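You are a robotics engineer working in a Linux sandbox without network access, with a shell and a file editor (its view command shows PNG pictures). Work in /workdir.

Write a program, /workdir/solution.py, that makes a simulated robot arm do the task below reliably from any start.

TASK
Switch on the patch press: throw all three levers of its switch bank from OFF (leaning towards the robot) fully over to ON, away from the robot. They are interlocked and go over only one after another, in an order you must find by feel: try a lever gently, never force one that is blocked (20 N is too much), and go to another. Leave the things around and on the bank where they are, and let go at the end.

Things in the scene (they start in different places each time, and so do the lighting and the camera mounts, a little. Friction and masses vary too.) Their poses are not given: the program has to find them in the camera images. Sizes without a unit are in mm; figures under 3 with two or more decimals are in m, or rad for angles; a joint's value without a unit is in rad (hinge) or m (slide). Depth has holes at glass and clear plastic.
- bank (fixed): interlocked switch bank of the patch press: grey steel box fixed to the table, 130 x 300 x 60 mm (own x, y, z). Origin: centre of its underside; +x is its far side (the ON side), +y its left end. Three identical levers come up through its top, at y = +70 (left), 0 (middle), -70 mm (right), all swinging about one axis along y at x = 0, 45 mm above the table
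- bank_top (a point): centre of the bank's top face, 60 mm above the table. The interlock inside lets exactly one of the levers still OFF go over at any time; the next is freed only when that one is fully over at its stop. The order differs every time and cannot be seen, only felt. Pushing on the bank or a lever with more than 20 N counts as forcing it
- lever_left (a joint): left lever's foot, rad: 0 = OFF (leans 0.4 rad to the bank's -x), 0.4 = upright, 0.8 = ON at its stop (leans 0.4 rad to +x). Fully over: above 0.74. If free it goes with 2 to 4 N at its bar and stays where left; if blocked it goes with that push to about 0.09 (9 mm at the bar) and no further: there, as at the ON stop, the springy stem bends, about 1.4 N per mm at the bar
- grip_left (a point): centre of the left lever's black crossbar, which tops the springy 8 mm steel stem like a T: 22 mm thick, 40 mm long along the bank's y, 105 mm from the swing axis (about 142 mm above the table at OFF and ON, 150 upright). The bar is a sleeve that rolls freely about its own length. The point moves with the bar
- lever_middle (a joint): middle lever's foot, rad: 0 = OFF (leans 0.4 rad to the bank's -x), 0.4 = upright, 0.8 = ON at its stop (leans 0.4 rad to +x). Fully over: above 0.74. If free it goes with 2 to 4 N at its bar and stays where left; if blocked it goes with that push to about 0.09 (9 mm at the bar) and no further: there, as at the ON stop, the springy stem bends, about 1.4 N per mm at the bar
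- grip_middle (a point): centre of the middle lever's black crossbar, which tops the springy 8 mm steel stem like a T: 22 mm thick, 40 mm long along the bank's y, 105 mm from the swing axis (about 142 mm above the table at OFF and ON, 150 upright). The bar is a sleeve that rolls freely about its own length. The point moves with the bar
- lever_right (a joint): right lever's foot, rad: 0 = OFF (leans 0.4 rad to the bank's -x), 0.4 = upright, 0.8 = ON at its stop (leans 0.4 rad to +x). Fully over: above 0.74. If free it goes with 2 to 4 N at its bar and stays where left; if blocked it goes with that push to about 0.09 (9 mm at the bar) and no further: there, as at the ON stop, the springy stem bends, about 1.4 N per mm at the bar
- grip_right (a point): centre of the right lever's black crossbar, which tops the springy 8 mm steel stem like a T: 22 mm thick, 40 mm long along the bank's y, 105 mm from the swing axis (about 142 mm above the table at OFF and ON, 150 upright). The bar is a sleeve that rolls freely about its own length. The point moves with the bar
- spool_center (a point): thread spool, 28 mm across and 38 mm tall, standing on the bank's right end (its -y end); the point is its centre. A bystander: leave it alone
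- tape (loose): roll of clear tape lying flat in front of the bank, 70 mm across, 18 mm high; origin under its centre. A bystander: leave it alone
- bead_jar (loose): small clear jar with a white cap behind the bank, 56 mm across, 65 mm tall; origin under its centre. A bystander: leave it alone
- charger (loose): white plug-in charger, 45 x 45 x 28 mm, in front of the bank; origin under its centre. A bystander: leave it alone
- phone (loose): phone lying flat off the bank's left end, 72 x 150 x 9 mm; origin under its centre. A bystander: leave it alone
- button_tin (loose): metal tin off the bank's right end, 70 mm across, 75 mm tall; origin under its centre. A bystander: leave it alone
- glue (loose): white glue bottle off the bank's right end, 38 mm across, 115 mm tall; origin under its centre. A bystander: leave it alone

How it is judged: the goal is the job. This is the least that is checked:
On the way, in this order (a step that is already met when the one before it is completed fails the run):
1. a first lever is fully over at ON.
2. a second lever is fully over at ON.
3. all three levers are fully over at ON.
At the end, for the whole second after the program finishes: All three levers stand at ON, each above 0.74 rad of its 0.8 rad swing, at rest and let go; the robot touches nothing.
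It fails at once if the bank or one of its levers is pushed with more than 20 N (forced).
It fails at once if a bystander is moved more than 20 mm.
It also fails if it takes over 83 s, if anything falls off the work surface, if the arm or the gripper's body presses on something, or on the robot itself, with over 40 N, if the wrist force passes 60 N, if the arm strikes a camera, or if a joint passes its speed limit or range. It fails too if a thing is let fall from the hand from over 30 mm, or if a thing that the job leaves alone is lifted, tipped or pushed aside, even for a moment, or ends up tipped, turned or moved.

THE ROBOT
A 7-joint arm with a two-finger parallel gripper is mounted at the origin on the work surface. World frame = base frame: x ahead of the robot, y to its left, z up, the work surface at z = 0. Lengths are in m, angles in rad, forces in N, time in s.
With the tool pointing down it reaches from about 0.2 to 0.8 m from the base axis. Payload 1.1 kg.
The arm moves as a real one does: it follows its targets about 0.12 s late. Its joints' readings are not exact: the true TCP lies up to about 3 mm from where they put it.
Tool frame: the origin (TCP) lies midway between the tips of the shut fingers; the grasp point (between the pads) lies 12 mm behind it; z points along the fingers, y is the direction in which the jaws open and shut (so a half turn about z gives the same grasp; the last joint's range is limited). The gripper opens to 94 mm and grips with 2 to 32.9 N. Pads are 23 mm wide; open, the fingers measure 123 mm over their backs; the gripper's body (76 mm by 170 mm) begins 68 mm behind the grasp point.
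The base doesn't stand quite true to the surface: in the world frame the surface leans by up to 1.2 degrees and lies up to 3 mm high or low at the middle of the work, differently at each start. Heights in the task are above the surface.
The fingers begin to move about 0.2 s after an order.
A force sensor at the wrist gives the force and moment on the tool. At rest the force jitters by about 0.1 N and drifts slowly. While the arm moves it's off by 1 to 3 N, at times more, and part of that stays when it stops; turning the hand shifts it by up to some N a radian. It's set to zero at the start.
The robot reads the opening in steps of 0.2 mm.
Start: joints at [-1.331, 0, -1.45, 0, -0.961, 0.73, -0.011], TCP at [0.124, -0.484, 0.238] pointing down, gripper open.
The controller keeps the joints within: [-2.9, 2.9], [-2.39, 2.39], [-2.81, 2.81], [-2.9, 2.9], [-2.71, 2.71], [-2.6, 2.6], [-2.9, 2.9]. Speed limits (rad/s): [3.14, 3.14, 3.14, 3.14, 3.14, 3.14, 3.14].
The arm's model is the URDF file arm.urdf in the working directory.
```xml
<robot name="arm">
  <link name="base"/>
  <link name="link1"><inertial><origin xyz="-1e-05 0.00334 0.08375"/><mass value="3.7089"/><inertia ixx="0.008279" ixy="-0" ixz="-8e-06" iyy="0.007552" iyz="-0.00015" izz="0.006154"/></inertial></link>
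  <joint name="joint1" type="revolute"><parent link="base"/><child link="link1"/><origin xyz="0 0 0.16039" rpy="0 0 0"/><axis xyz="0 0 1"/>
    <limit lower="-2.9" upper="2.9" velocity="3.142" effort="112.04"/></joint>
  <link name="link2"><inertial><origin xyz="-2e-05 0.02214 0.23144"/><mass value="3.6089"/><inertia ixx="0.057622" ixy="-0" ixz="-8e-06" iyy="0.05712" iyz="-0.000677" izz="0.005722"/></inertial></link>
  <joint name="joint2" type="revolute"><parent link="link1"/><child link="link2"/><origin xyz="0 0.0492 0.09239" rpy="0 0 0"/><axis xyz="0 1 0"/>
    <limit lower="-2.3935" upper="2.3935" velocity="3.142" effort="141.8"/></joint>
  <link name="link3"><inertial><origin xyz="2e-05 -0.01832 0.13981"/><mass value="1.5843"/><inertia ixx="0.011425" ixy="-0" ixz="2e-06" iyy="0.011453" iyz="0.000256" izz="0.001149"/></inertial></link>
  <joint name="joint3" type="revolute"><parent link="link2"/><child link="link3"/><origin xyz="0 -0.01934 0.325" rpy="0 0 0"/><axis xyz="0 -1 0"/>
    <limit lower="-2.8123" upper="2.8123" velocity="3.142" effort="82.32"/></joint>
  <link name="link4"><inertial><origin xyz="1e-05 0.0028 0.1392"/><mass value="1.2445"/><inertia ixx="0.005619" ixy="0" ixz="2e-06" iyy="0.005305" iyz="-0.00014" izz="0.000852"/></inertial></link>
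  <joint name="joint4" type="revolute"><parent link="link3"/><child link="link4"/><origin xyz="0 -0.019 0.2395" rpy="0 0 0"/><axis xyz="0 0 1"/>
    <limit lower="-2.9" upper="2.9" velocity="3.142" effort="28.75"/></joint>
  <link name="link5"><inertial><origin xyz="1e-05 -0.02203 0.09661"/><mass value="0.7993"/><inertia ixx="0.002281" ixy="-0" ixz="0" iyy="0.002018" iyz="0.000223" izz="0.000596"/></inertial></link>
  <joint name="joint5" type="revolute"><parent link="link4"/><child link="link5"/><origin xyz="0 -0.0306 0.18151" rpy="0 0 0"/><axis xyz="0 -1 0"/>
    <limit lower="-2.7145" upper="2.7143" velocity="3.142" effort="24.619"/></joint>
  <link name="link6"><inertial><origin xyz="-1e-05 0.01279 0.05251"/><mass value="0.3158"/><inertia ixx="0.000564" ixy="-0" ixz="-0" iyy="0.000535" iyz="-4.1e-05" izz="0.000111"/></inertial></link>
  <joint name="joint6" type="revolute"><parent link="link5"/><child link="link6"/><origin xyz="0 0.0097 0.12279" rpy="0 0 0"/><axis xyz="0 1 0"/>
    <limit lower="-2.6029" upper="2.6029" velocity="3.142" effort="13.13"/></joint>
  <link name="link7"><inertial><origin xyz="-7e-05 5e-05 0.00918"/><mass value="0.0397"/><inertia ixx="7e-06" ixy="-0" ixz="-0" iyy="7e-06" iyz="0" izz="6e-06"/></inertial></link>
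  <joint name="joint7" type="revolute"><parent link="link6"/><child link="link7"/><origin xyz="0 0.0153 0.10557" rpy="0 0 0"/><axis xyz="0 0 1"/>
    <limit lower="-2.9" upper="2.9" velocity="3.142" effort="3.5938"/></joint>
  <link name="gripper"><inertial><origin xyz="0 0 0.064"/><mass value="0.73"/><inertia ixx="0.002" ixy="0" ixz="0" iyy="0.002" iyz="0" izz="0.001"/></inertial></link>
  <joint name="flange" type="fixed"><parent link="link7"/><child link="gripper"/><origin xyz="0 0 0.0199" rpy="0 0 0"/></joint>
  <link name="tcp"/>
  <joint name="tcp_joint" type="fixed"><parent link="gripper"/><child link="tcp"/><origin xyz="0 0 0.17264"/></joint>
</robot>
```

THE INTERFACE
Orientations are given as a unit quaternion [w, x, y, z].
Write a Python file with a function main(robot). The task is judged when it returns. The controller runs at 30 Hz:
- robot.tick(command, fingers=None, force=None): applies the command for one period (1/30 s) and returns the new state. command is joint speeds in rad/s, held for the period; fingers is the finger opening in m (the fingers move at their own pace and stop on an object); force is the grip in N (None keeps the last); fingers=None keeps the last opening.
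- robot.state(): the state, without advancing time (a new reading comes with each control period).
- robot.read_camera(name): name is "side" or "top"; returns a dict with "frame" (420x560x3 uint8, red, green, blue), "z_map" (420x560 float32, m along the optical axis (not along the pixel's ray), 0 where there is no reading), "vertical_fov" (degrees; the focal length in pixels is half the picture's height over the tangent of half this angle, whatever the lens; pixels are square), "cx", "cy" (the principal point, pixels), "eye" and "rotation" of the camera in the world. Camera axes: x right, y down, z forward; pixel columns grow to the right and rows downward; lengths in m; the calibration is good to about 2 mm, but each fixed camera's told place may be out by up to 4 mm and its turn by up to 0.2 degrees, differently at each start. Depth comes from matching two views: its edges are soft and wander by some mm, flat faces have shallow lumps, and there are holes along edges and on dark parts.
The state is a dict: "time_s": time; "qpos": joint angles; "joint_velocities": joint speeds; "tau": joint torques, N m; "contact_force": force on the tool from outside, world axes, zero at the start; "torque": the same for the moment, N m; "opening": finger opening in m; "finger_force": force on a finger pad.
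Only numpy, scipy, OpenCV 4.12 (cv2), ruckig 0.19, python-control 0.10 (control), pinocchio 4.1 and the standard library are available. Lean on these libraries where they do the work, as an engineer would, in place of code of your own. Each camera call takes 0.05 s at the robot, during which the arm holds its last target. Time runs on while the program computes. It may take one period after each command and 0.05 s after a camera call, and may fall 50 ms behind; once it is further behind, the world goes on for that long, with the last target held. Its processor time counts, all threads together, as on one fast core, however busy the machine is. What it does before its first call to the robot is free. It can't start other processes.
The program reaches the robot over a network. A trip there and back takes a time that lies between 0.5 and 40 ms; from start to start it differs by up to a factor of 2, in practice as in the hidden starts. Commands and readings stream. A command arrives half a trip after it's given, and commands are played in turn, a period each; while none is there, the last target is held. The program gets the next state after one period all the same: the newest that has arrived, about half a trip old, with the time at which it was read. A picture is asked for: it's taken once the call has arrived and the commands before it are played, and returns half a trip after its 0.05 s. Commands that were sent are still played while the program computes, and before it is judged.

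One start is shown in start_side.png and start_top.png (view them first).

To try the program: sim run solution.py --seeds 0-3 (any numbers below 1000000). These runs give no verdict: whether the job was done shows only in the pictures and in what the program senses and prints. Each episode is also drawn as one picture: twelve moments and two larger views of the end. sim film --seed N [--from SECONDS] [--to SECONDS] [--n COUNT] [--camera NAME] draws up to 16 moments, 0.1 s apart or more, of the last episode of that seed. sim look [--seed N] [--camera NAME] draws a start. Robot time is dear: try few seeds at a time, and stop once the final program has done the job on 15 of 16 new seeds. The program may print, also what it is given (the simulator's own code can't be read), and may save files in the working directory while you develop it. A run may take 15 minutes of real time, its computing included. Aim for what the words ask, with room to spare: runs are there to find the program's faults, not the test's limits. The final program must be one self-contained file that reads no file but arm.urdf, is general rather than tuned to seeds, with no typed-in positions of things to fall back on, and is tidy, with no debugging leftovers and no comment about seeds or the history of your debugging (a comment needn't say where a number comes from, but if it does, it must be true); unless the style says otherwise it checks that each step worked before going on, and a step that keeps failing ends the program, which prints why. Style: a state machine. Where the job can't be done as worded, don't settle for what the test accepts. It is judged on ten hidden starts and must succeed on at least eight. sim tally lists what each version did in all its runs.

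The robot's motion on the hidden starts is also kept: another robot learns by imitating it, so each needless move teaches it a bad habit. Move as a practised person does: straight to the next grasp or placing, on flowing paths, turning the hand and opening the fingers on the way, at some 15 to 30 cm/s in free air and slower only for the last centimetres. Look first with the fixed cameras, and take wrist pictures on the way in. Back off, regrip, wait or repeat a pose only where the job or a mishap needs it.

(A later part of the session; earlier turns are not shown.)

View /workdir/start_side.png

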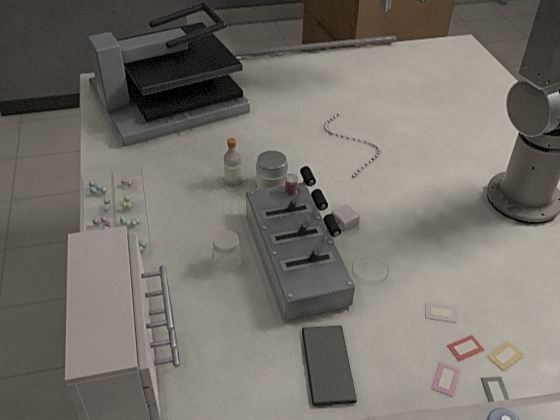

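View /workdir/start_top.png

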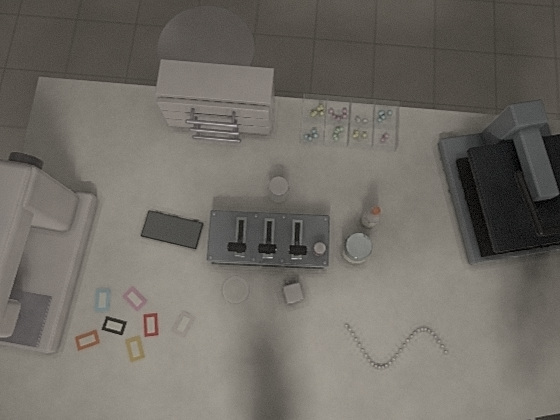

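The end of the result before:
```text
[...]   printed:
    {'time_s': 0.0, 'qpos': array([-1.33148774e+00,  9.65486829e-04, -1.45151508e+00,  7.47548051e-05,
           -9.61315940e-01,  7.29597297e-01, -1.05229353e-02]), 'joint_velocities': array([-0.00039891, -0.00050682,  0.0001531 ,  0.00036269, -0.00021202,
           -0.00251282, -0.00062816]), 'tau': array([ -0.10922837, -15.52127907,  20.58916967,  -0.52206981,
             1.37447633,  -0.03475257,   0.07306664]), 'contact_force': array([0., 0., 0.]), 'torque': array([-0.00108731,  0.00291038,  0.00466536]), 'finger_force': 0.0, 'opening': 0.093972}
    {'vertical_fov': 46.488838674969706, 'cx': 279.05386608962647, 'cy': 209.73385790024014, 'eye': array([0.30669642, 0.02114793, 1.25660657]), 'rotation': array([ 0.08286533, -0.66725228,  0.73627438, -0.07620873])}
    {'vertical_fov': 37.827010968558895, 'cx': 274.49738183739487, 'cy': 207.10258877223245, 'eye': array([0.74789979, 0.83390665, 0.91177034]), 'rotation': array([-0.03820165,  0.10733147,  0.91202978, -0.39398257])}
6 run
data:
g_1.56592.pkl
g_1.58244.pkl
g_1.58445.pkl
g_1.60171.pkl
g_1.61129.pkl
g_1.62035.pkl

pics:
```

```bash
cd /workdir; cat > view.py <<'E'
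import numpy as np,pickle,glob,cv2
from scipy.spatial.transform import Rotation as R
def cloud(c):
    z=c['z_map'];h,w=z.shape;f=h/2/np.tan(np.radians(c['vertical_fov'])/2)
    u,v=np.meshgrid(np.arange(w),np.arange(h))
    p=np.stack([(u-c['cx'])/f*z,(v-c['cy'])/f*z,z],-1)
    return p@R.from_quat(c['rotation'],scalar_first=True).as_matrix().T+c['eye']
rows=[]
for fn in sorted(glob.glob('data/g_*')):
    d=pickle.load(open(fn,'rb'));r=[]
    for n,(x,y) in (('top',(170,140)),('side',(190,130))):
        c=d[n][0];P=cloud(c)
        H=cv2.applyColorMap(np.clip((P[...,2]+.02)/.2*255,0,255).astype('u1'),cv2.COLORMAP_TURBO);H[c['z_map']==0]=0
        for im in (c['frame'][...,::-1],H): r.append(cv2.resize(im[y:y+200,x:x+220],None,fx=2,fy=2,interpolation=cv2.INTER_NEAREST))
    rows.append(np.hstack(r))
cv2.imwrite('a.png',np.vstack(rows[:3]));cv2.imwrite('b.png',np.vstack(rows[3:]))
E
python3 view.py
```

View /workdir/a.png

View /workdir/b.png

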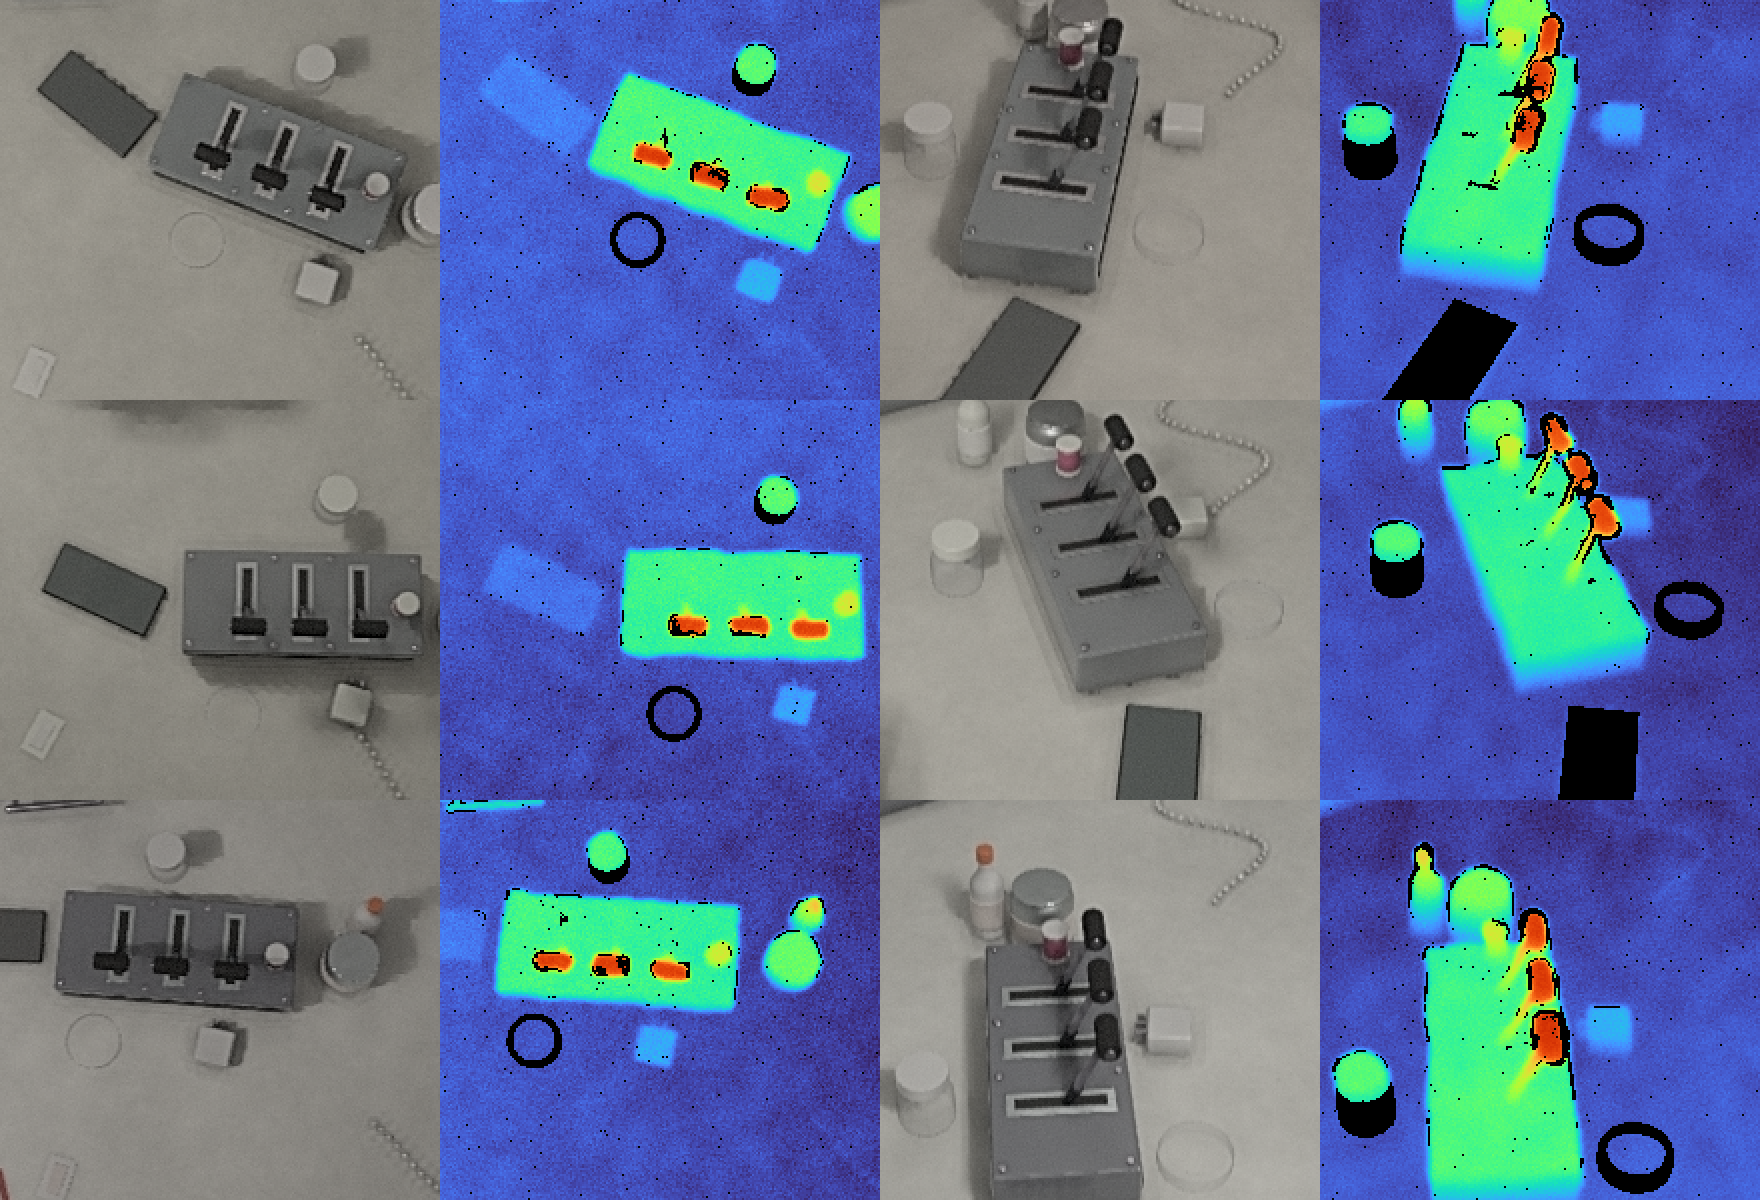

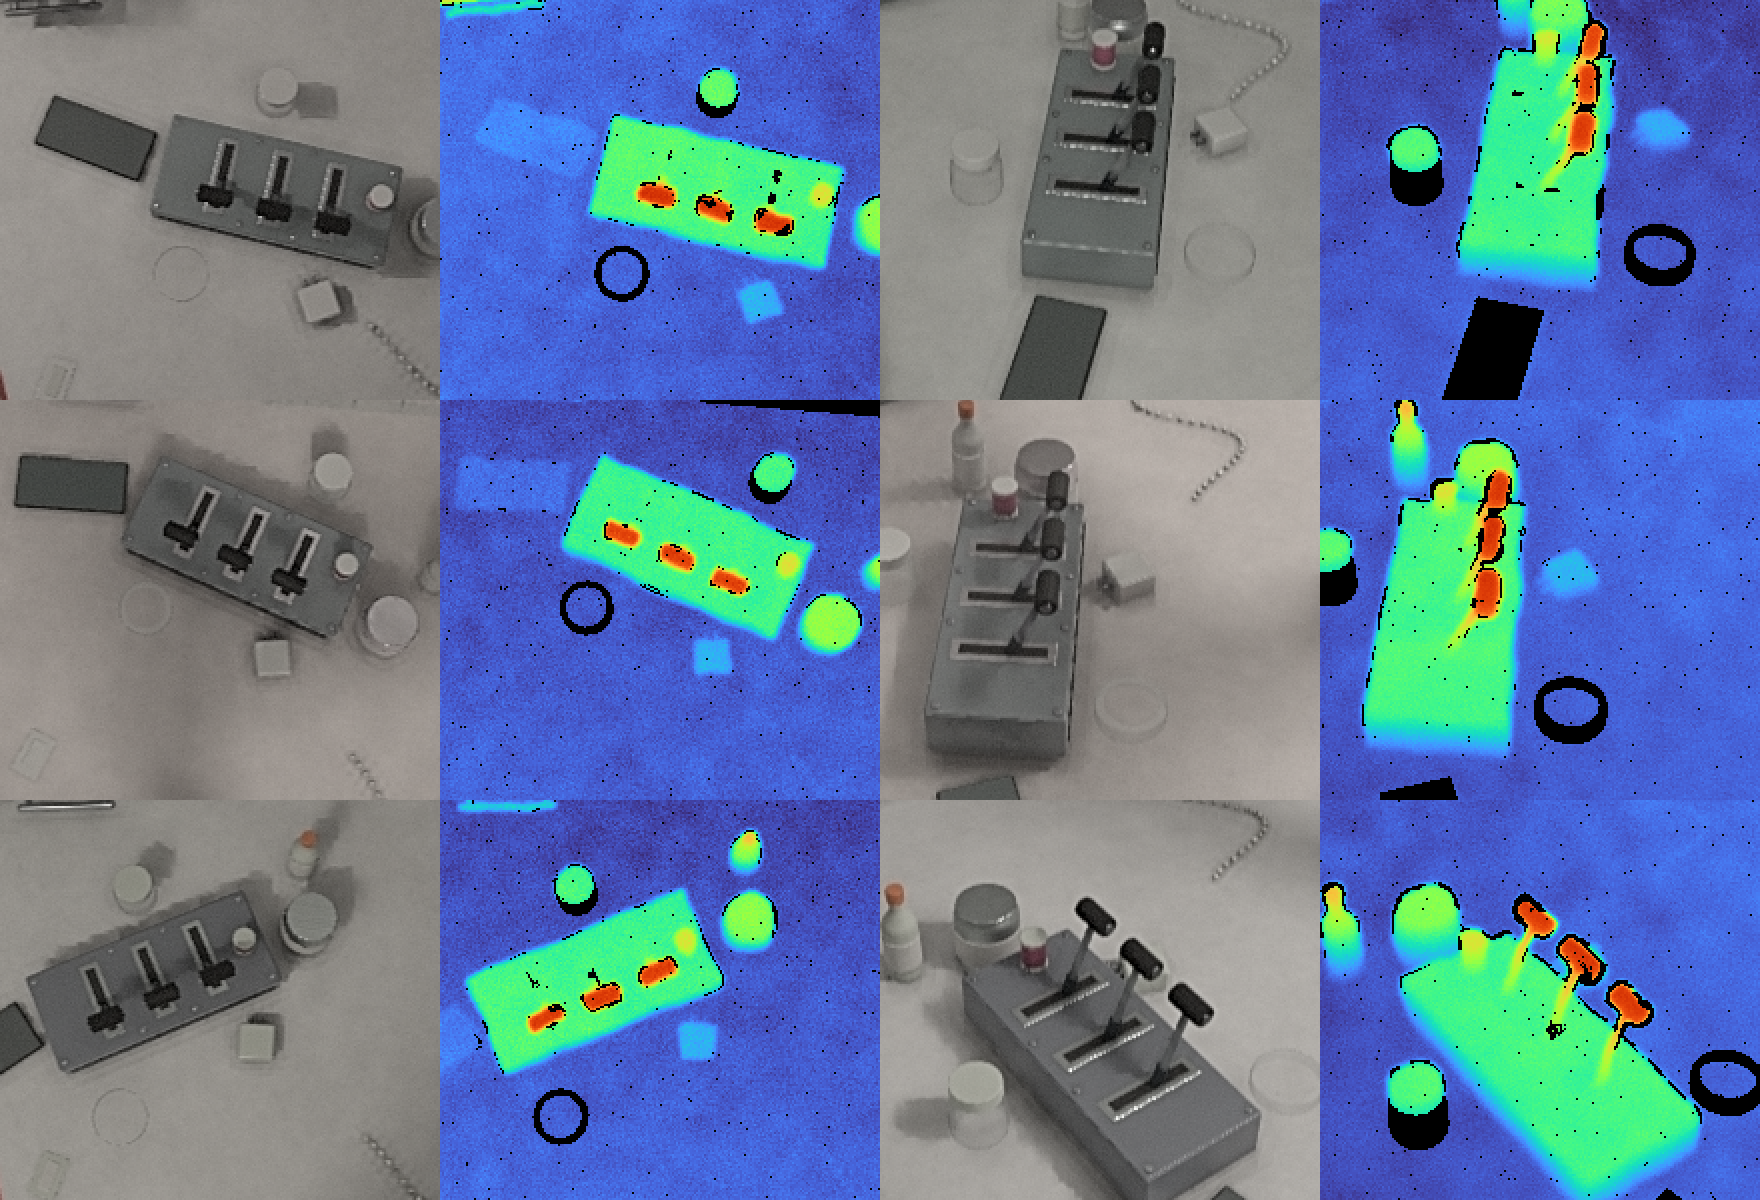

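```bash
cd /workdir; cat > perc.py <<'E'
import numpy as np,cv2
from scipy.optimize import least_squares
from scipy.spatial.transform import Rotation
BANK_HALF=np.array([.065,.150]);BANK_HEIGHT=.06
def point_cloud(shot):
    depth = shot["z_map"]
    rows, cols = np.indices(depth.shape)
    focal = depth.shape[0] / 2 / np.tan(np.radians(shot["vertical_fov"]) / 2)
    local = np.stack([(cols - shot["cx"]) / focal * depth, (rows - shot["cy"]) / focal * depth, depth], -1)
    turn = Rotation.from_quat(np.roll(shot["rotation"], -1)).as_matrix()
    return (local @ turn.T + shot["eye"])[depth > 0]
def fit_table(points):
    p=points[::15]
    p=p[(np.abs(p[:,2])<.03)&(np.hypot(p[:,0],p[:,1])<.85)]
    A=np.c_[p[:,:2],np.ones(len(p))];pl=np.array([0,0,np.median(p[:,2])])
    for band in (.02,.008,.004,.004):
        k=np.abs(p[:,2]-A@pl)<band
        pl=np.linalg.lstsq(A[k],p[k,2],rcond=None)[0]
    return pl
def outline(points,pl):
    CELL=.003;REACH=.9
    h=points[:,2]-points[:,:2]@pl[:2]-pl[2]
    xy=points[(np.abs(h-BANK_HEIGHT)<.010)&(np.abs(points[:,:2]).max(1)<REACH),:2]
    n=int(2*REACH/CELL)+1
    g=np.zeros((n,n),np.uint8);ij=np.round((xy+REACH)/CELL).astype(int);g[ij[:,1],ij[:,0]]=1
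    g=cv2.morphologyEx(g,cv2.MORPH_CLOSE,np.ones((3,3),np.uint8))
    g=cv2.morphologyEx(g,cv2.MORPH_OPEN,np.ones((5,5),np.uint8))
    out=[]
    for c in cv2.findContours(g,cv2.RETR_EXTERNAL,cv2.CHAIN_APPROX_NONE)[0]:
        if cv2.contourArea(c)*CELL**2<.015: continue
        e=(c[:,0]*CELL-REACH).astype('f4')
        ce,(a,b),ang=cv2.minAreaRect(e)
        yaw=np.radians(ang)+(np.pi/2 if a>b else 0);yaw=(yaw+np.pi/2)%np.pi-np.pi/2
        def res(p):
            c_,s_=np.cos(p[2]),np.sin(p[2])
            return (np.abs((e-p[:2])@np.array([[c_,-s_],[s_,c_]]))-BANK_HALF).max(1)
        f=least_squares(res,[*ce,yaw],loss='cauchy',f_scale=.003)
        out.append((np.round(f.x,4),round(np.mean(np.abs(f.fun)<.006),2),round(np.median(f.fun),4),round(a,3),round(b,3)))
    return out,g
if __name__=="__main__":
    import pickle,glob,time
    G=[]
    for fn in sorted(glob.glob('data/g_*')):
        d=pickle.load(open(fn,'rb'));print(fn);r=[]
        for n in d:
          for c in d[n]:
            t=time.time();P=point_cloud(c);pl=fit_table(P);o,g=outline(P,pl);t=time.time()-t
            x=max(o,key=lambda a:a[1])[0]
            L=P-[x[0],x[1],0];L[:,2]-=P[:,:2]@pl[:2]+pl[2];L=L@Rotation.from_euler('z',x[2]).as_matrix()
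            top=np.median(L[(abs(L[:,0])<.05)&(abs(L[:,1])<.13),2])
            bars=[np.round(1e3*np.median(L[(abs(L[:,0])<.07)&(abs(L[:,1]-y)<.03)&(L[:,2]>.13)&(L[:,2]<.17)],0)) for y in(.07,0,-.07)]
            print(' ',n,o,'tilt',np.round(pl[:2],4),'z',round(pl@[x[0],x[1],1],4),'top',round(top,4),*bars,round(t,3))
          r.append(g[180:420,370:580]*255)
        G.append(np.vstack(r))
    cv2.imwrite('a.png',np.hstack(G))
    import pinocchio as pin
    m=pin.buildModelFromUrdf('arm.urdf');D=m.createData();pin.framesForwardKinematics(m,D,np.array([-1.331,0,-1.45,0,-.961,.73,-.011]));print(D.oMf[m.getFrameId('tcp')])
E
python3 perc.py | sed 's/np.float64//g;s/array//g'; sim look --seed 0 --camera x
```

View /workdir/a.png

```text
data/g_1.56592.pkl
  top [(([0.3836, 0.6038, 1.499 ]), (0.38), (-0.0031), 0.125, 0.387), (([ 0.5646, -0.055 , -0.3897]), (0.87), (-0.0027), 0.301, 0.133)] tilt [-0.0004  0.0122] z -0.0004 top 0.0615 [-42.  69. 148.] [-44.   2. 148.] [-41. -72. 149.] 0.135
  top [(([0.3845, 0.6039, 1.4871]), (0.39), (-0.0027), 0.125, 0.385), (([ 0.5646, -0.0554, -0.3916]), (0.88), (-0.0027), 0.302, 0.133)] tilt [-0.0004  0.0121] z -0.0003 top 0.0616 [-42.  69. 148.] [-42.  -1. 150.] [-41. -70. 149.] 0.061
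  side [(([ 0.559 , -0.0547, -0.3708]), (0.57), (-0.0039), 0.316, 0.133), (([ 0.6694, -0.4815, -1.5976]), (0.21), (-0.0205), 0.15, 0.279)] tilt [-0.004   0.0131] z -0.0032 top 0.0613 [-39.  78. 148.] [-42.  -2. 149.] [-40. -65. 148.] 0.043
  side [(([ 0.5587, -0.0553, -0.3763]), (0.6), (-0.0032), 0.314, 0.134), (([ 0.6958, -0.4752,  1.507 ]), (0.21), (-0.0188), 0.145, 0.288)] tilt [-0.0034  0.013 ] z -0.0032 top 0.0612 [-39.  72. 148.] [-40.   8. 149.] [-41. -65. 148.] 0.047
data/g_1.58244.pkl
  top [(([0.3762, 0.5982, 1.517 ]), (0.4), (-0.0031), 0.123, 0.386), (([ 0.4995, -0.0673,  0.0699]), (0.82), (-0.0028), 0.132, 0.298)] tilt [0.0192 0.0034] z -0.0024 top 0.0612 [-42.  69. 148.] [-41.  -0. 148.] [-45. -67. 149.] 0.058
  top [(([0.3801, 0.5996, 1.5114]), (0.39), (-0.0027), 0.12, 0.378), (([ 0.4989, -0.0641,  0.0659]), (0.67), (-0.0037), 0.131, 0.299)] tilt [0.0193 0.0038] z -0.0024 top 0.0613 [-43.  70. 147.] [-41.  -3. 149.] [-44. -72. 148.] 0.045
  side [(([ 0.4975, -0.0627,  0.0617]), (0.58), (-0.0034), 0.13, 0.307), (([ 0.654 , -0.5108, -1.3038]), (0.46), (-0.0111), 0.254, 0.096)] tilt [0.019  0.0029] z -0.0058 top 0.0614 [-39.  75. 150.] [-40.   2. 150.] [-38. -62. 146.] 0.043
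  side [(([ 0.4974, -0.0625,  0.0507]), (0.57), (-0.0034), 0.129, 0.308), (([ 0.6937, -0.4766, -1.5472]), (0.2), (-0.0273), 0.276, 0.13)] tilt [0.0201 0.0031] z -0.0056 top 0.0619 [-40.  73. 149.] [-40.   5. 148.] [-37. -65. 148.] 0.05
data/g_1.58445.pkl
  top [(([0.3772, 0.603 , 1.5128]), (0.3), (-0.0127), 0.123, 0.384), (([ 0.5775,  0.0727, -0.1656]), (0.89), (-0.0029), 0.298, 0.132)] tilt [-0.0014  0.0179] z -0.0034 top 0.0613 [-39.  65. 148.] [-40.   0. 149.] [-42. -69. 150.] 0.061
  top [(([0.3769, 0.6039, 1.5018]), (0.32), (-0.0108), 0.119, 0.385), (([ 0.578 ,  0.072 , -0.1646]), (0.9), (-0.0024), 0.303, 0.133)] tilt [-0.0017  0.0179] z -0.0034 top 0.0613 [-41.  66. 148.] [-43.   1. 149.] [-43. -66. 150.] 0.055
  side [(([ 0.5768,  0.076 , -0.1933]), (0.61), (-0.0025), 0.307, 0.131)] tilt [-0.0001  0.0194] z -0.001 top 0.0614 [-40.  76. 150.] [-39.   6. 148.] [-37. -63. 146.] 0.046
  side [(([ 0.5768,  0.0761, -0.1856]), (0.64), (-0.0028), 0.313, 0.13), (([ 0.716 , -0.5703, -1.3632]), (0.26), (0.046), 0.264, 0.092)] tilt [0.0001 0.0194] z -0.0011 top 0.0612 [-41.  72. 149.] [-37.   6. 148.] [-39. -64. 148.] 0.054
data/g_1.60171.pkl
  top [(([0.3842, 0.6005, 1.4853]), (0.41), (-0.0024), 0.116, 0.383), (([ 0.5209, -0.0506, -0.3349]), (0.83), (-0.0033), 0.3, 0.134)] tilt [0.0053 0.0139] z 0.0015 top 0.0612 [-41.  66. 149.] [-41.  -4. 148.] [-40. -70. 150.] 0.061
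  top [(([0.4215, 0.5989, 1.4965]), (0.31), (-0.0029), 0.117, 0.384), (([ 0.5206, -0.0508, -0.3369]), (0.87), (-0.0027), 0.3, 0.134)] tilt [0.0048 0.0142] z 0.0014 top 0.0613 [-40.  68. 150.] [-39.  -8. 147.] [-42. -71. 149.] 0.068
  side [(([ 0.5216, -0.0412, -0.3434]), (0.51), (-0.0046), 0.311, 0.13), (([ 0.6648, -0.5229, -0.6348]), (0.19), (-0.0027), 0.257, 0.088)] tilt [0.0047 0.0151] z -0.0026 top 0.0605 [-39.  73. 148.] [-37.   3. 147.] [-36. -67. 147.] 0.077
  side [(([ 0.5215, -0.0422, -0.3344]), (0.53), (-0.005), 0.312, 0.127), (([ 0.6769, -0.5763, -1.3038]), (0.32), (0.0471), 0.257, 0.086)] tilt [0.0053 0.0148] z -0.0024 top 0.0607 [-38.  73. 149.] [-41.   1. 147.] [-38. -66. 146.] 0.056
data/g_1.61129.pkl
  top [(([0.3792, 0.6068, 1.4809]), (0.4), (-0.0146), 0.12, 0.286), (([ 0.5932,  0.0036, -0.3388]), (0.85), (-0.0026), 0.298, 0.136)] tilt [-0.0118 -0.0015] z -0.0013 top 0.0607 [-40.  71. 147.] [-39.  -1. 147.] [-41. -68. 146.] 0.061
  top [(([0.3789, 0.6081, 1.5059]), (0.35), (-0.0068), 0.121, 0.379), (([ 0.594 ,  0.0033, -0.349 ]), (0.85), (-0.0026), 0.303, 0.134)] tilt [-0.0123 -0.0016] z -0.0014 top 0.061 [-42.  70. 146.] [-42.  -0. 145.] [-41. -69. 147.] 0.053
  side [(([ 0.5919,  0.0034, -0.3557]), (0.56), (-0.0028), 0.334, 0.13), (([ 0.6863, -0.447 , -1.3347]), (0.47), (-0.0041), 0.264, 0.105)] tilt [-0.0152 -0.0021] z 0.0003 top 0.0617 [-40.  75. 148.] [-37.   3. 149.] [-38. -65. 147.] 0.054
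  side [(([ 0.5917,  0.0032, -0.3588]), (0.58), (-0.0033), 0.317, 0.13), (([ 0.6518, -0.4737, -1.5992]), (0.22), (-0.0159), 0.276, 0.138)] tilt [-0.0151 -0.0018] z 0.0004 top 0.062 [-40.  75. 149.] [-37.   3. 148.] [-36. -65. 148.] 0.056
data/g_1.62035.pkl
  top [(([0.4037, 0.6059, 1.491 ]), (0.3), (-0.0025), 0.119, 0.39), (([0.5406, 0.1147, 0.3553]), (0.81), (-0.0026), 0.135, 0.298)] tilt [-0.0182  0.0018] z -0.0007 top 0.0614 [-39.  69. 149.] [-41.  -2. 149.] [-38. -74. 148.] 0.06
  top [(([0.4019, 0.6056, 1.5035]), (0.29), (-0.0065), 0.121, 0.385), (([0.542 , 0.1124, 0.3538]), (0.73), (-0.0031), 0.136, 0.3)] tilt [-0.0186  0.0018] z -0.0007 top 0.0613 [-39.  70. 148.] [-40.   0. 148.] [-39. -75. 149.] 0.05
  side [(([0.5474, 0.1099, 0.3628]), (0.68), (-0.0012), 0.137, 0.312)] tilt [-0.0184 -0.0017] z 0.0001 top 0.0603 [-35.  70. 148.] [-36.   0. 148.] [-36. -65. 146.] 0.05
  side [(([0.548 , 0.1099, 0.3588]), (0.7), (-0.0015), 0.136, 0.307), (([ 0.6391, -0.4059, -1.5467]), (0.13), (0.0039), 0.259, 0.097)] tilt [-0.0187 -0.0017] z -0.0 top 0.0607 [-36.  71. 148.] [-36.   5. 147.] [-37. -66. 147.] 0.052
  R =
   -0.248175     0.968715  0.000140758
    0.968715     0.248175 -0.000575696
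-0.000592618 -6.51906e-06           -1
  p = 0.123876  -0.4845 0.238952

refused: cameras: side, top
```

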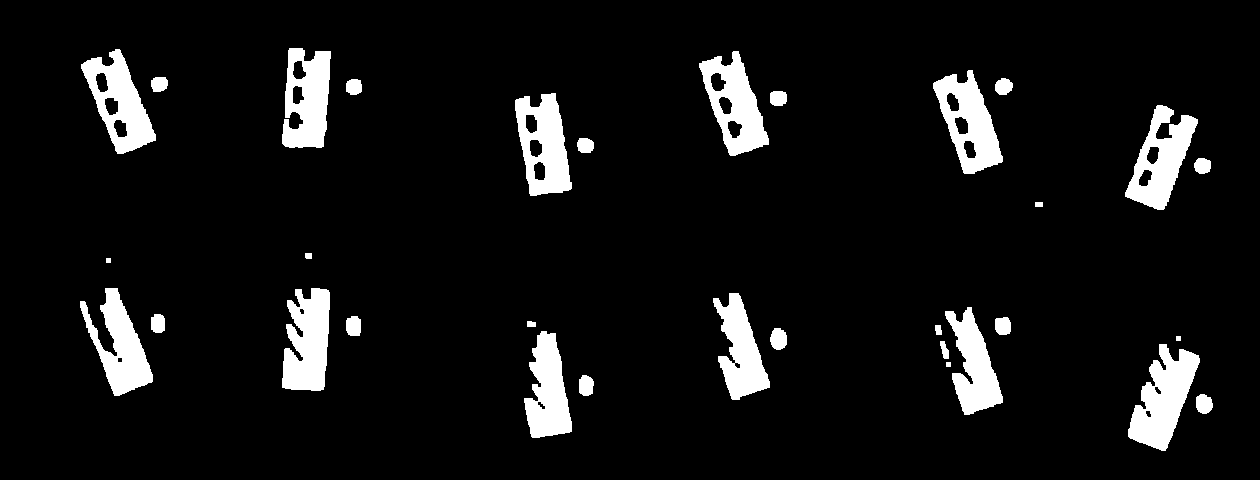

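```bash
cd /workdir; cat > solution.py <<'E'
"""Throw the three interlocked levers of the switch bank, finding their order by feel.

The bank is located in the fixed cameras' depth pictures. The hand points down with its
fingers shut and pushes each crossbar with the back of a finger. Where the push turns firm
tells the outcome: early in the swing the lever is blocked, at its end the lever is ON.

    LOCATE -> APPROACH -> PROBE -> THROW -> SEAT -> LEAVE -> VERIFY -> DONE
                            |                |
                            +--> CHANGE <----+      (CHANGE leads to the next PROBE)
"""
from dataclasses import dataclass
from enum import Enum, auto

import cv2
import numpy as np
import pinocchio as pin
from ruckig import InputParameter, OutputParameter, Result, Ruckig, Synchronization
from scipy.optimize import least_squares
from scipy.spatial.transform import Rotation

PERIOD = 1 / 30
TIME_LIMIT = 78.0

# The bank, in its own frame (m, rad, N).
BANK_HALF = np.array([0.065, 0.150])
BANK_HEIGHT = 0.060
LANES = {"right": -0.070, "middle": 0.0, "left": 0.070}
AXIS_HEIGHT = 0.045
LEVER_LENGTH = 0.105
BAR_RADIUS = 0.011
LEAN = 0.4
BLOCKED_SWING = 0.09
STEM_STIFFNESS = 1400.0

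# Places of the TCP along the bank's x while the back of a finger is on a bar.
FINGER_THICKNESS = 0.0145
BAR_TO_TCP = BAR_RADIUS + FINGER_THICKNESS
X_OFF = -LEVER_LENGTH * np.sin(LEAN) - BAR_TO_TCP
X_BLOCKED = LEVER_LENGTH * np.sin(BLOCKED_SWING - LEAN) - BAR_TO_TCP
X_ON = LEVER_LENGTH * np.sin(LEAN) - BAR_TO_TCP
X_CLEAR = X_OFF - 0.020
PLACE_ERROR = 0.010
PUSH_HEIGHT = 0.130
SAFE_HEIGHT = 0.190

FIRM_FORCE = 7.5
FORCE_CAP = 11.0
BUMP_FORCE = 12.0

FREE_SPEED = 0.28
THROW_SPEED = 0.15
FEEL_SPEED = 0.04
JOINT_SPEED = 2.0


class Failure(Exception):
    """The job cannot go on; the message says why."""


# ---------------------------------------------------------------- perception

@dataclass
class Bank:
    """The bank's frame in the world."""
    origin: np.ndarray
    axes: np.ndarray

    def to_local(self, points):
        return (points - self.origin) @ self.axes

    def to_world(self, point):
        return self.origin + self.axes @ point


def point_cloud(shot):
    """World points of all pixels that have a depth reading."""
    depth = shot["z_map"]
    focal = depth.shape[0] / 2 / np.tan(np.radians(shot["vertical_fov"]) / 2)
    rows, cols = np.nonzero(depth)
    z = depth[rows, cols]
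    local = np.c_[(cols - shot["cx"]) / focal * z, (rows - shot["cy"]) / focal * z, z]
    return local @ Rotation.from_quat(np.roll(shot["rotation"], -1)).as_matrix().T + shot["eye"]


def fit_table(points):
    """The work surface as (a, b, c) in z = a x + b y + c."""
    points = points[::15]
    points = points[(np.abs(points[:, 2]) < 0.03) & (np.hypot(*points[:, :2].T) < 0.85)]
    design = np.c_[points[:, :2], np.ones(len(points))]
    plane = np.zeros(3)
    for band in (0.03, 0.01, 0.004, 0.004):
        near = np.abs(points[:, 2] - design @ plane) < band
        plane = np.linalg.lstsq(design[near], points[near, 2], rcond=None)[0]
    return plane


def bank_outlines(points, table):
    """Outlines (world x, y) of the patches that have the height and size of the bank's top."""
    cell, reach = 0.003, 0.9
    height = points[:, 2] - points[:, :2] @ table[:2] - table[2]
    level = (np.abs(height - BANK_HEIGHT) < 0.010) & (np.abs(points[:, :2]).max(1) < reach)
    cols, rows = np.round((points[level, :2] + reach) / cell).astype(int).T
    grid = np.zeros((int(2 * reach / cell) + 2,) * 2, np.uint8)
    grid[rows, cols] = 1
    grid = cv2.morphologyEx(grid, cv2.MORPH_CLOSE, np.ones((3, 3), np.uint8))
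    grid = cv2.morphologyEx(grid, cv2.MORPH_OPEN, np.ones((5, 5), np.uint8))
    contours = cv2.findContours(grid, cv2.RETR_EXTERNAL, cv2.CHAIN_APPROX_NONE)[0]
    return [contour[:, 0] * cell - reach for contour in contours
            if 0.5 < cv2.contourArea(contour) * cell ** 2 / (4 * BANK_HALF.prod()) < 1.4]


def fit_rectangle(outline):
    """Fit the bank's rectangle: (x, y, yaw), and the share of the outline that lies on it."""
    def misfit(fit):
        cos, sin = np.cos(fit[2]), np.sin(fit[2])
        local = (outline - fit[:2]) @ np.array([[cos, -sin], [sin, cos]])
        return (np.abs(local) - BANK_HALF).max(1) + fit[3]  # soft depth edges shrink the patch

    centre, (width, length), degrees = cv2.minAreaRect(outline.astype(np.float32))
    yaw = np.radians(degrees) + (np.pi / 2 if width > length else 0)
    if np.dot([np.cos(yaw), np.sin(yaw)], centre) < 0:
        yaw -= np.pi
    fit = least_squares(misfit, [*centre, yaw, 0.0], loss="cauchy", f_scale=0.003,
                        bounds=([-np.inf] * 3 + [-0.002], [np.inf] * 3 + [0.005]))
    return fit.x[:3], np.mean(np.abs(fit.fun) < 0.006)


def bar_positions(points, bank):
    """Where along the bank's x each crossbar is seen; bars that are not seen are left out."""
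    local = bank.to_local(points)
    x, y, z = local[(np.abs(local[:, 0]) < 0.07) & (np.abs(local[:, 2] - 0.147) < 0.017)].T
    lanes = {name: x[np.abs(y - lane) < 0.025] for name, lane in LANES.items()}
    return {name: np.median(seen) for name, seen in lanes.items() if len(seen) >= 8}


def find_bank(top, side):
    """The bank: a rectangle of the right size with three bars at OFF. None if there is none."""
    table = fit_table(top)
    mean_table = (table + fit_table(side)) / 2
    normal = np.append(-mean_table[:2], 1.0)
    normal /= np.linalg.norm(normal)
    fits = sorted(map(fit_rectangle, bank_outlines(top, table)), key=lambda fit: -fit[1])
    for (x, y, yaw), share in fits:
        across = np.cross(normal, [np.cos(yaw), np.sin(yaw), 0.0])
        across /= np.linalg.norm(across)
        origin = np.array([x, y, mean_table @ [x, y, 1.0]])
        bank = Bank(origin, np.c_[np.cross(across, normal), across, normal])
        bars = bar_positions(side, bank) | bar_positions(top, bank)
        at_off = [abs(bar - BAR_TO_TCP - X_OFF) < PLACE_ERROR for bar in bars.values()]
        if share > 0.55 and sum(at_off) == len(LANES):
            return bank
    return None


# -------------------------------------------------------------------- motion

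class Hand:
    """Moves the TCP smoothly in the bank's frame, and reads its place and force there.

    A pose is (x, y, z, turn). At turn = 0 the fingers point down and shut along the bank's x.
    """
    PUSHING = np.array([[0.0, 1.0, 0.0], [1.0, 0.0, 0.0], [0.0, 0.0, -1.0]])

    def __init__(self, robot, model, bank):
        self.robot, self.model, self.bank = robot, model, bank
        self.data = model.createData()
        self.tcp = model.getFrameId("tcp")
        self.state = robot.state()
        self.joints = np.array(self.state["qpos"])
        self.posture = self.joints.copy()
        self.force_zero = np.zeros(3)

        start = self._tcp_at(self.joints)
        jaws = bank.axes.T @ start.rotation[:, 1]
        self.planner = Ruckig(4, PERIOD)
        self.plan, self.planned = InputParameter(4), OutputParameter(4)
        self.plan.current_position = [*bank.to_local(start.translation), np.arctan2(jaws[1], jaws[0])]
        self.plan.max_acceleration = [1.0, 1.0, 1.0, 3.0]
        self.plan.max_jerk = [12.0, 12.0, 12.0, 20.0]

    def _tcp_at(self, joints):
        pin.framesForwardKinematics(self.model, self.data, joints)
        return self.data.oMf[self.tcp].copy()

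    def _solve(self, pose):
        """Joint angles for a pose, drawn towards the start posture in the spare freedom."""
        place = self.bank.to_world(np.array(pose[:3]))
        turn = self.bank.axes @ pin.rpy.rpyToMatrix(0.0, 0.0, pose[3]) @ self.PUSHING
        joints = self.joints.copy()
        pull = 0.03 * (self.posture - joints) * [0, 0, 0, 1, 1, 1, 0]
        for _ in range(3):
            tcp = self._tcp_at(joints)
            error = np.r_[place - tcp.translation, pin.log3(turn @ tcp.rotation.T)]
            jacobian = pin.computeFrameJacobian(self.model, self.data, joints, self.tcp,
                                                pin.LOCAL_WORLD_ALIGNED)
            joints += pull + np.linalg.pinv(jacobian, 1e-3) @ (error - jacobian @ pull)
            pull = np.zeros_like(pull)
        return joints

    @property
    def place(self):
        return self.bank.to_local(self._tcp_at(np.array(self.state["qpos"])).translation)

    @property
    def aim(self):
        """The commanded place, which the arm follows a little late."""
        return np.array(self.plan.current_position[:3])

    @property
    def force(self):
        return self.bank.axes.T @ (self.state["contact_force"] - self.force_zero)

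    def zero_force(self):
        self.force_zero = np.array(self.state["contact_force"])

    def step(self, target, speed, straight=False):
        """Move for one period towards a place; True once the commanded motion has ended there.

        Unless straight is set each axis moves on its own, which rounds the path's corners.
        """
        share = np.ones(3)
        if straight:
            way = np.abs(target - self.aim) + 1e-6
            share = np.maximum(way / np.linalg.norm(way), 0.3)
        self.plan.synchronization = Synchronization.Time if straight else Synchronization.No
        self.plan.target_position = [*target, 0.0]
        self.plan.max_velocity = [*(speed * share), 1.0]
        result = self.planner.update(self.plan, self.planned)
        self.planned.pass_to_input(self.plan)
        speeds = (self._solve(self.planned.new_position) - self.joints) / PERIOD
        speeds /= max(1.0, np.abs(speeds).max() / JOINT_SPEED)
        self.joints += speeds * PERIOD
        self.state = self.robot.tick(speeds, fingers=0.0, force=15.0)
        return result == Result.Finished


# ------------------------------------------------------------- state machine

class State(Enum):
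    LOCATE = auto()
    APPROACH = auto()
    PROBE = auto()
    THROW = auto()
    SEAT = auto()
    CHANGE = auto()
    LEAVE = auto()
    VERIFY = auto()
    DONE = auto()


class SwitchOn:
    """One method per state; each does its step, checks it and returns the next state."""

    def __init__(self, robot):
        self.model = pin.buildModelFromUrdf("arm.urdf")
        self.robot = robot
        self.bank = self.hand = self.lever = None
        self.thrown = []
        self.blocked = set()
        self.retries = 2

    def run(self):
        steps = {State.LOCATE: self.locate, State.APPROACH: self.approach, State.PROBE: self.probe,
                 State.THROW: self.throw, State.SEAT: self.seat, State.CHANGE: self.change,
                 State.LEAVE: self.leave, State.VERIFY: self.verify}
        state = State.LOCATE
        while state is not State.DONE:
            state = steps[state]()

    def locate(self):
        for _ in range(3):
            self.bank = find_bank(*self.look())
            if self.bank:
                self.hand = Hand(self.robot, self.model, self.bank)
                self.lever = min(LANES, key=self.distance_to)
                return State.APPROACH
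        raise Failure("no bank with three levers at OFF was found in the pictures")

    def approach(self):
        """Come in above the bystanders and sink in front of the lever."""
        lane = LANES[self.lever]
        above = np.array([X_CLEAR, lane, SAFE_HEIGHT - 0.02])
        front = np.array([X_CLEAR, lane, PUSH_HEIGHT])
        self.travel(above, lambda aim: np.linalg.norm(aim - above) < 0.10, straight=True)
        self.travel(front, lambda aim: np.linalg.norm(aim - front) < 0.008, straight=True)
        return State.PROBE

    def probe(self):
        """Push gently to past the place where a blocked lever would have turned firm."""
        self.hand.zero_force()
        if self.feel(X_BLOCKED + PLACE_ERROR + 0.004) is None:
            return State.THROW
        print(f"{self.lever} lever: blocked")
        self.blocked.add(self.lever)
        return self.choose_next()

    def throw(self):
        """Carry the free lever briskly to just short of its stop."""
        end = X_ON - PLACE_ERROR
        while self.hand.aim[0] < end - 0.003 and -self.hand.force[0] < FIRM_FORCE:
            self.step([end + 0.002, LANES[self.lever], PUSH_HEIGHT], THROW_SPEED)
        return State.SEAT

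    def seat(self):
        """Press the lever on to its stop and check that the stop is where it should be."""
        stop = self.feel(X_ON + 2 * PLACE_ERROR)
        if stop is None:
            raise Failure(f"the {self.lever} lever's stop was not felt")
        if stop < X_ON - PLACE_ERROR:
            raise Failure(f"the {self.lever} lever stuck part way")
        print(f"{self.lever} lever: ON")
        if self.lever not in self.thrown:
            self.thrown.append(self.lever)
        self.blocked.clear()
        return self.choose_next()

    def change(self):
        """Draw back along the lane and swing round in front of the next lever."""
        lane = LANES[self.lever]
        self.travel([X_CLEAR, self.hand.aim[1], PUSH_HEIGHT], lambda aim: aim[0] < X_OFF - 0.004)
        self.travel([X_CLEAR, lane, PUSH_HEIGHT], lambda aim: abs(aim[1] - lane) < 0.008)
        return State.PROBE

    def leave(self):
        """Let go of the bar and lift the hand clear of the bank."""
        x, y, _ = self.hand.aim
        self.travel([x - 0.05, y, PUSH_HEIGHT], lambda aim: aim[0] < x - 0.010)
        self.travel([x - 0.05, y, SAFE_HEIGHT + 0.02])
        return State.VERIFY

    def verify(self):
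        top, side = self.look()
        bars = bar_positions(top, self.bank) | bar_positions(side, self.bank)
        print(bars)
        return State.DONE

    def choose_next(self):
        if len(self.thrown) == len(LANES):
            return State.LEAVE
        untried = [name for name in LANES if name not in self.thrown and name not in self.blocked]
        if not untried:
            raise Failure("all levers still OFF are blocked")
        self.lever = min(untried, key=self.distance_to)
        return State.CHANGE

    def distance_to(self, lever):
        return abs(LANES[lever] - self.hand.aim[1])

    def look(self):
        return [point_cloud(self.robot.read_camera(name)) for name in ("top", "side")]

    def step(self, target, speed, straight=False):
        if self.hand.state["time_s"] > TIME_LIMIT:
            raise Failure("out of time")
        return self.hand.step(np.array(target), speed, straight)

    def travel(self, target, far_enough=lambda aim: False, straight=False):
        while not far_enough(self.hand.aim):
            if self.step(target, FREE_SPEED, straight):
                break

    def feel(self, end):
        """Push along the lane up to end. Returns where firm resistance began, or None.

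        The command never leads the arm by more than would bend the stem to FORCE_CAP.
        """
        firm = 0
        while True:
            x, push = self.hand.place[0], -self.hand.force[0]
            firm = firm + 1 if push > FIRM_FORCE else 0
            if firm >= 2:
                return x - push / STEM_STIFFNESS
            if x > end and not firm:
                return None
            limit = x + (FORCE_CAP - push) / STEM_STIFFNESS
            self.step([limit, LANES[self.lever], PUSH_HEIGHT], FREE_SPEED)


def main(robot):
    try:
        SwitchOn(robot).run()
        print("all three levers are ON")
    except Failure as failure:
        print(f"stopped: {failure}")
E
cat > mkdev.sh <<'E'
cp solution.py dev.py; cat >> dev.py <<'X'

_main=main
def main(robot):
    import pickle,sys
    log=[];keep={}
    old=Hand.step
    def st(self,*a,**k):
        r=old(self,*a,**k);f=sys._getframe()
        while f.f_back.f_code.co_name!='run': f=f.f_back
        log.append((f.f_code.co_name,self.state['time_s'],self.aim,self.place,self.bank.axes.T@self.state['contact_force'],self.force,self.state['qpos'],self.joints.copy(),self.state['opening']));keep['b']=(self.bank.origin,self.bank.axes);return r
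    Hand.step=st
    _main(robot)
    shots={n:robot.read_camera(n) for n in('top','side')}
    n='data/log_%.5f.pkl'%shots['top']['eye'].sum();print(n)
    pickle.dump((log,keep,shots),open(n,'wb'))
X
E
cat > plot.py <<'E'
import pickle,sys,numpy as np,cv2
def show(fn,t0=0,t1=99):
    log,keep,shots=pickle.load(open(fn,'rb'))
    for n,t,aim,pl,F,f,q,qc,o in log:
        if t0<=t<=t1: print('%-8s %.2f'%(n,t),np.round(aim*1e3,1),np.round(pl*1e3,1),np.round(F,1),round(-f[0],1))
if __name__=='__main__':
    np.set_printoptions(suppress=True,linewidth=200)
    show(sys.argv[1],*map(float,sys.argv[2:]))
E
cat > offl.py <<'E'
import solution as S,pickle,glob,numpy as np
for fn in sorted(glob.glob('data/g_*')):
    d=pickle.load(open(fn,'rb'))
    for i in 0,1:
        b=S.find_bank(S.point_cloud(d['top'][i]),S.point_cloud(d['side'][i]));print(b.origin.round(4),np.arctan2(b.axes[1,0],b.axes[0,0]).round(3))
E
python3 offl.py && sh mkdev.sh && sim run dev.py --seeds 0 --film
```

```text
[ 0.5647 -0.0549 -0.0018] -0.387
[ 0.5649 -0.0551 -0.0018] -0.392
[ 0.499  -0.0657 -0.0041] 0.064
[ 0.4984 -0.0652 -0.004 ] 0.071
[ 0.5774  0.0722 -0.0023] -0.164
[ 0.5779  0.0722 -0.0023] -0.167
[ 0.5211 -0.05   -0.0006] -0.324
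[ 5.206e-01 -5.020e-02 -5.000e-04] -0.331
[ 5.938e-01  5.300e-03 -5.000e-04] -0.339
[ 5.939e-01  4.600e-03 -5.000e-04] -0.344
[ 5.417e-01  1.128e-01 -2.000e-04] 0.357
[ 5.424e-01  1.126e-01 -3.000e-04] 0.358
seed 0: ran (17.33 s)
  peaks (forces smoothed over 0.04 s; joint_speed as a share of its limit): {'wrist_N': 8.96, 'joint_speed': 0.32}
  printed:
    right lever: blocked
    middle lever: ON
    right lever: ON
    left lever: ON
    {'right': np.float64(0.03341778103553874), 'middle': np.float64(0.032769313625122455), 'left': np.float64(0.03201734292970809)}
    all three levers are ON
    data/log_1.56592.pkl
seed 0 drawn, picture: /workdir/pics/film_7_0.png
1 run
```

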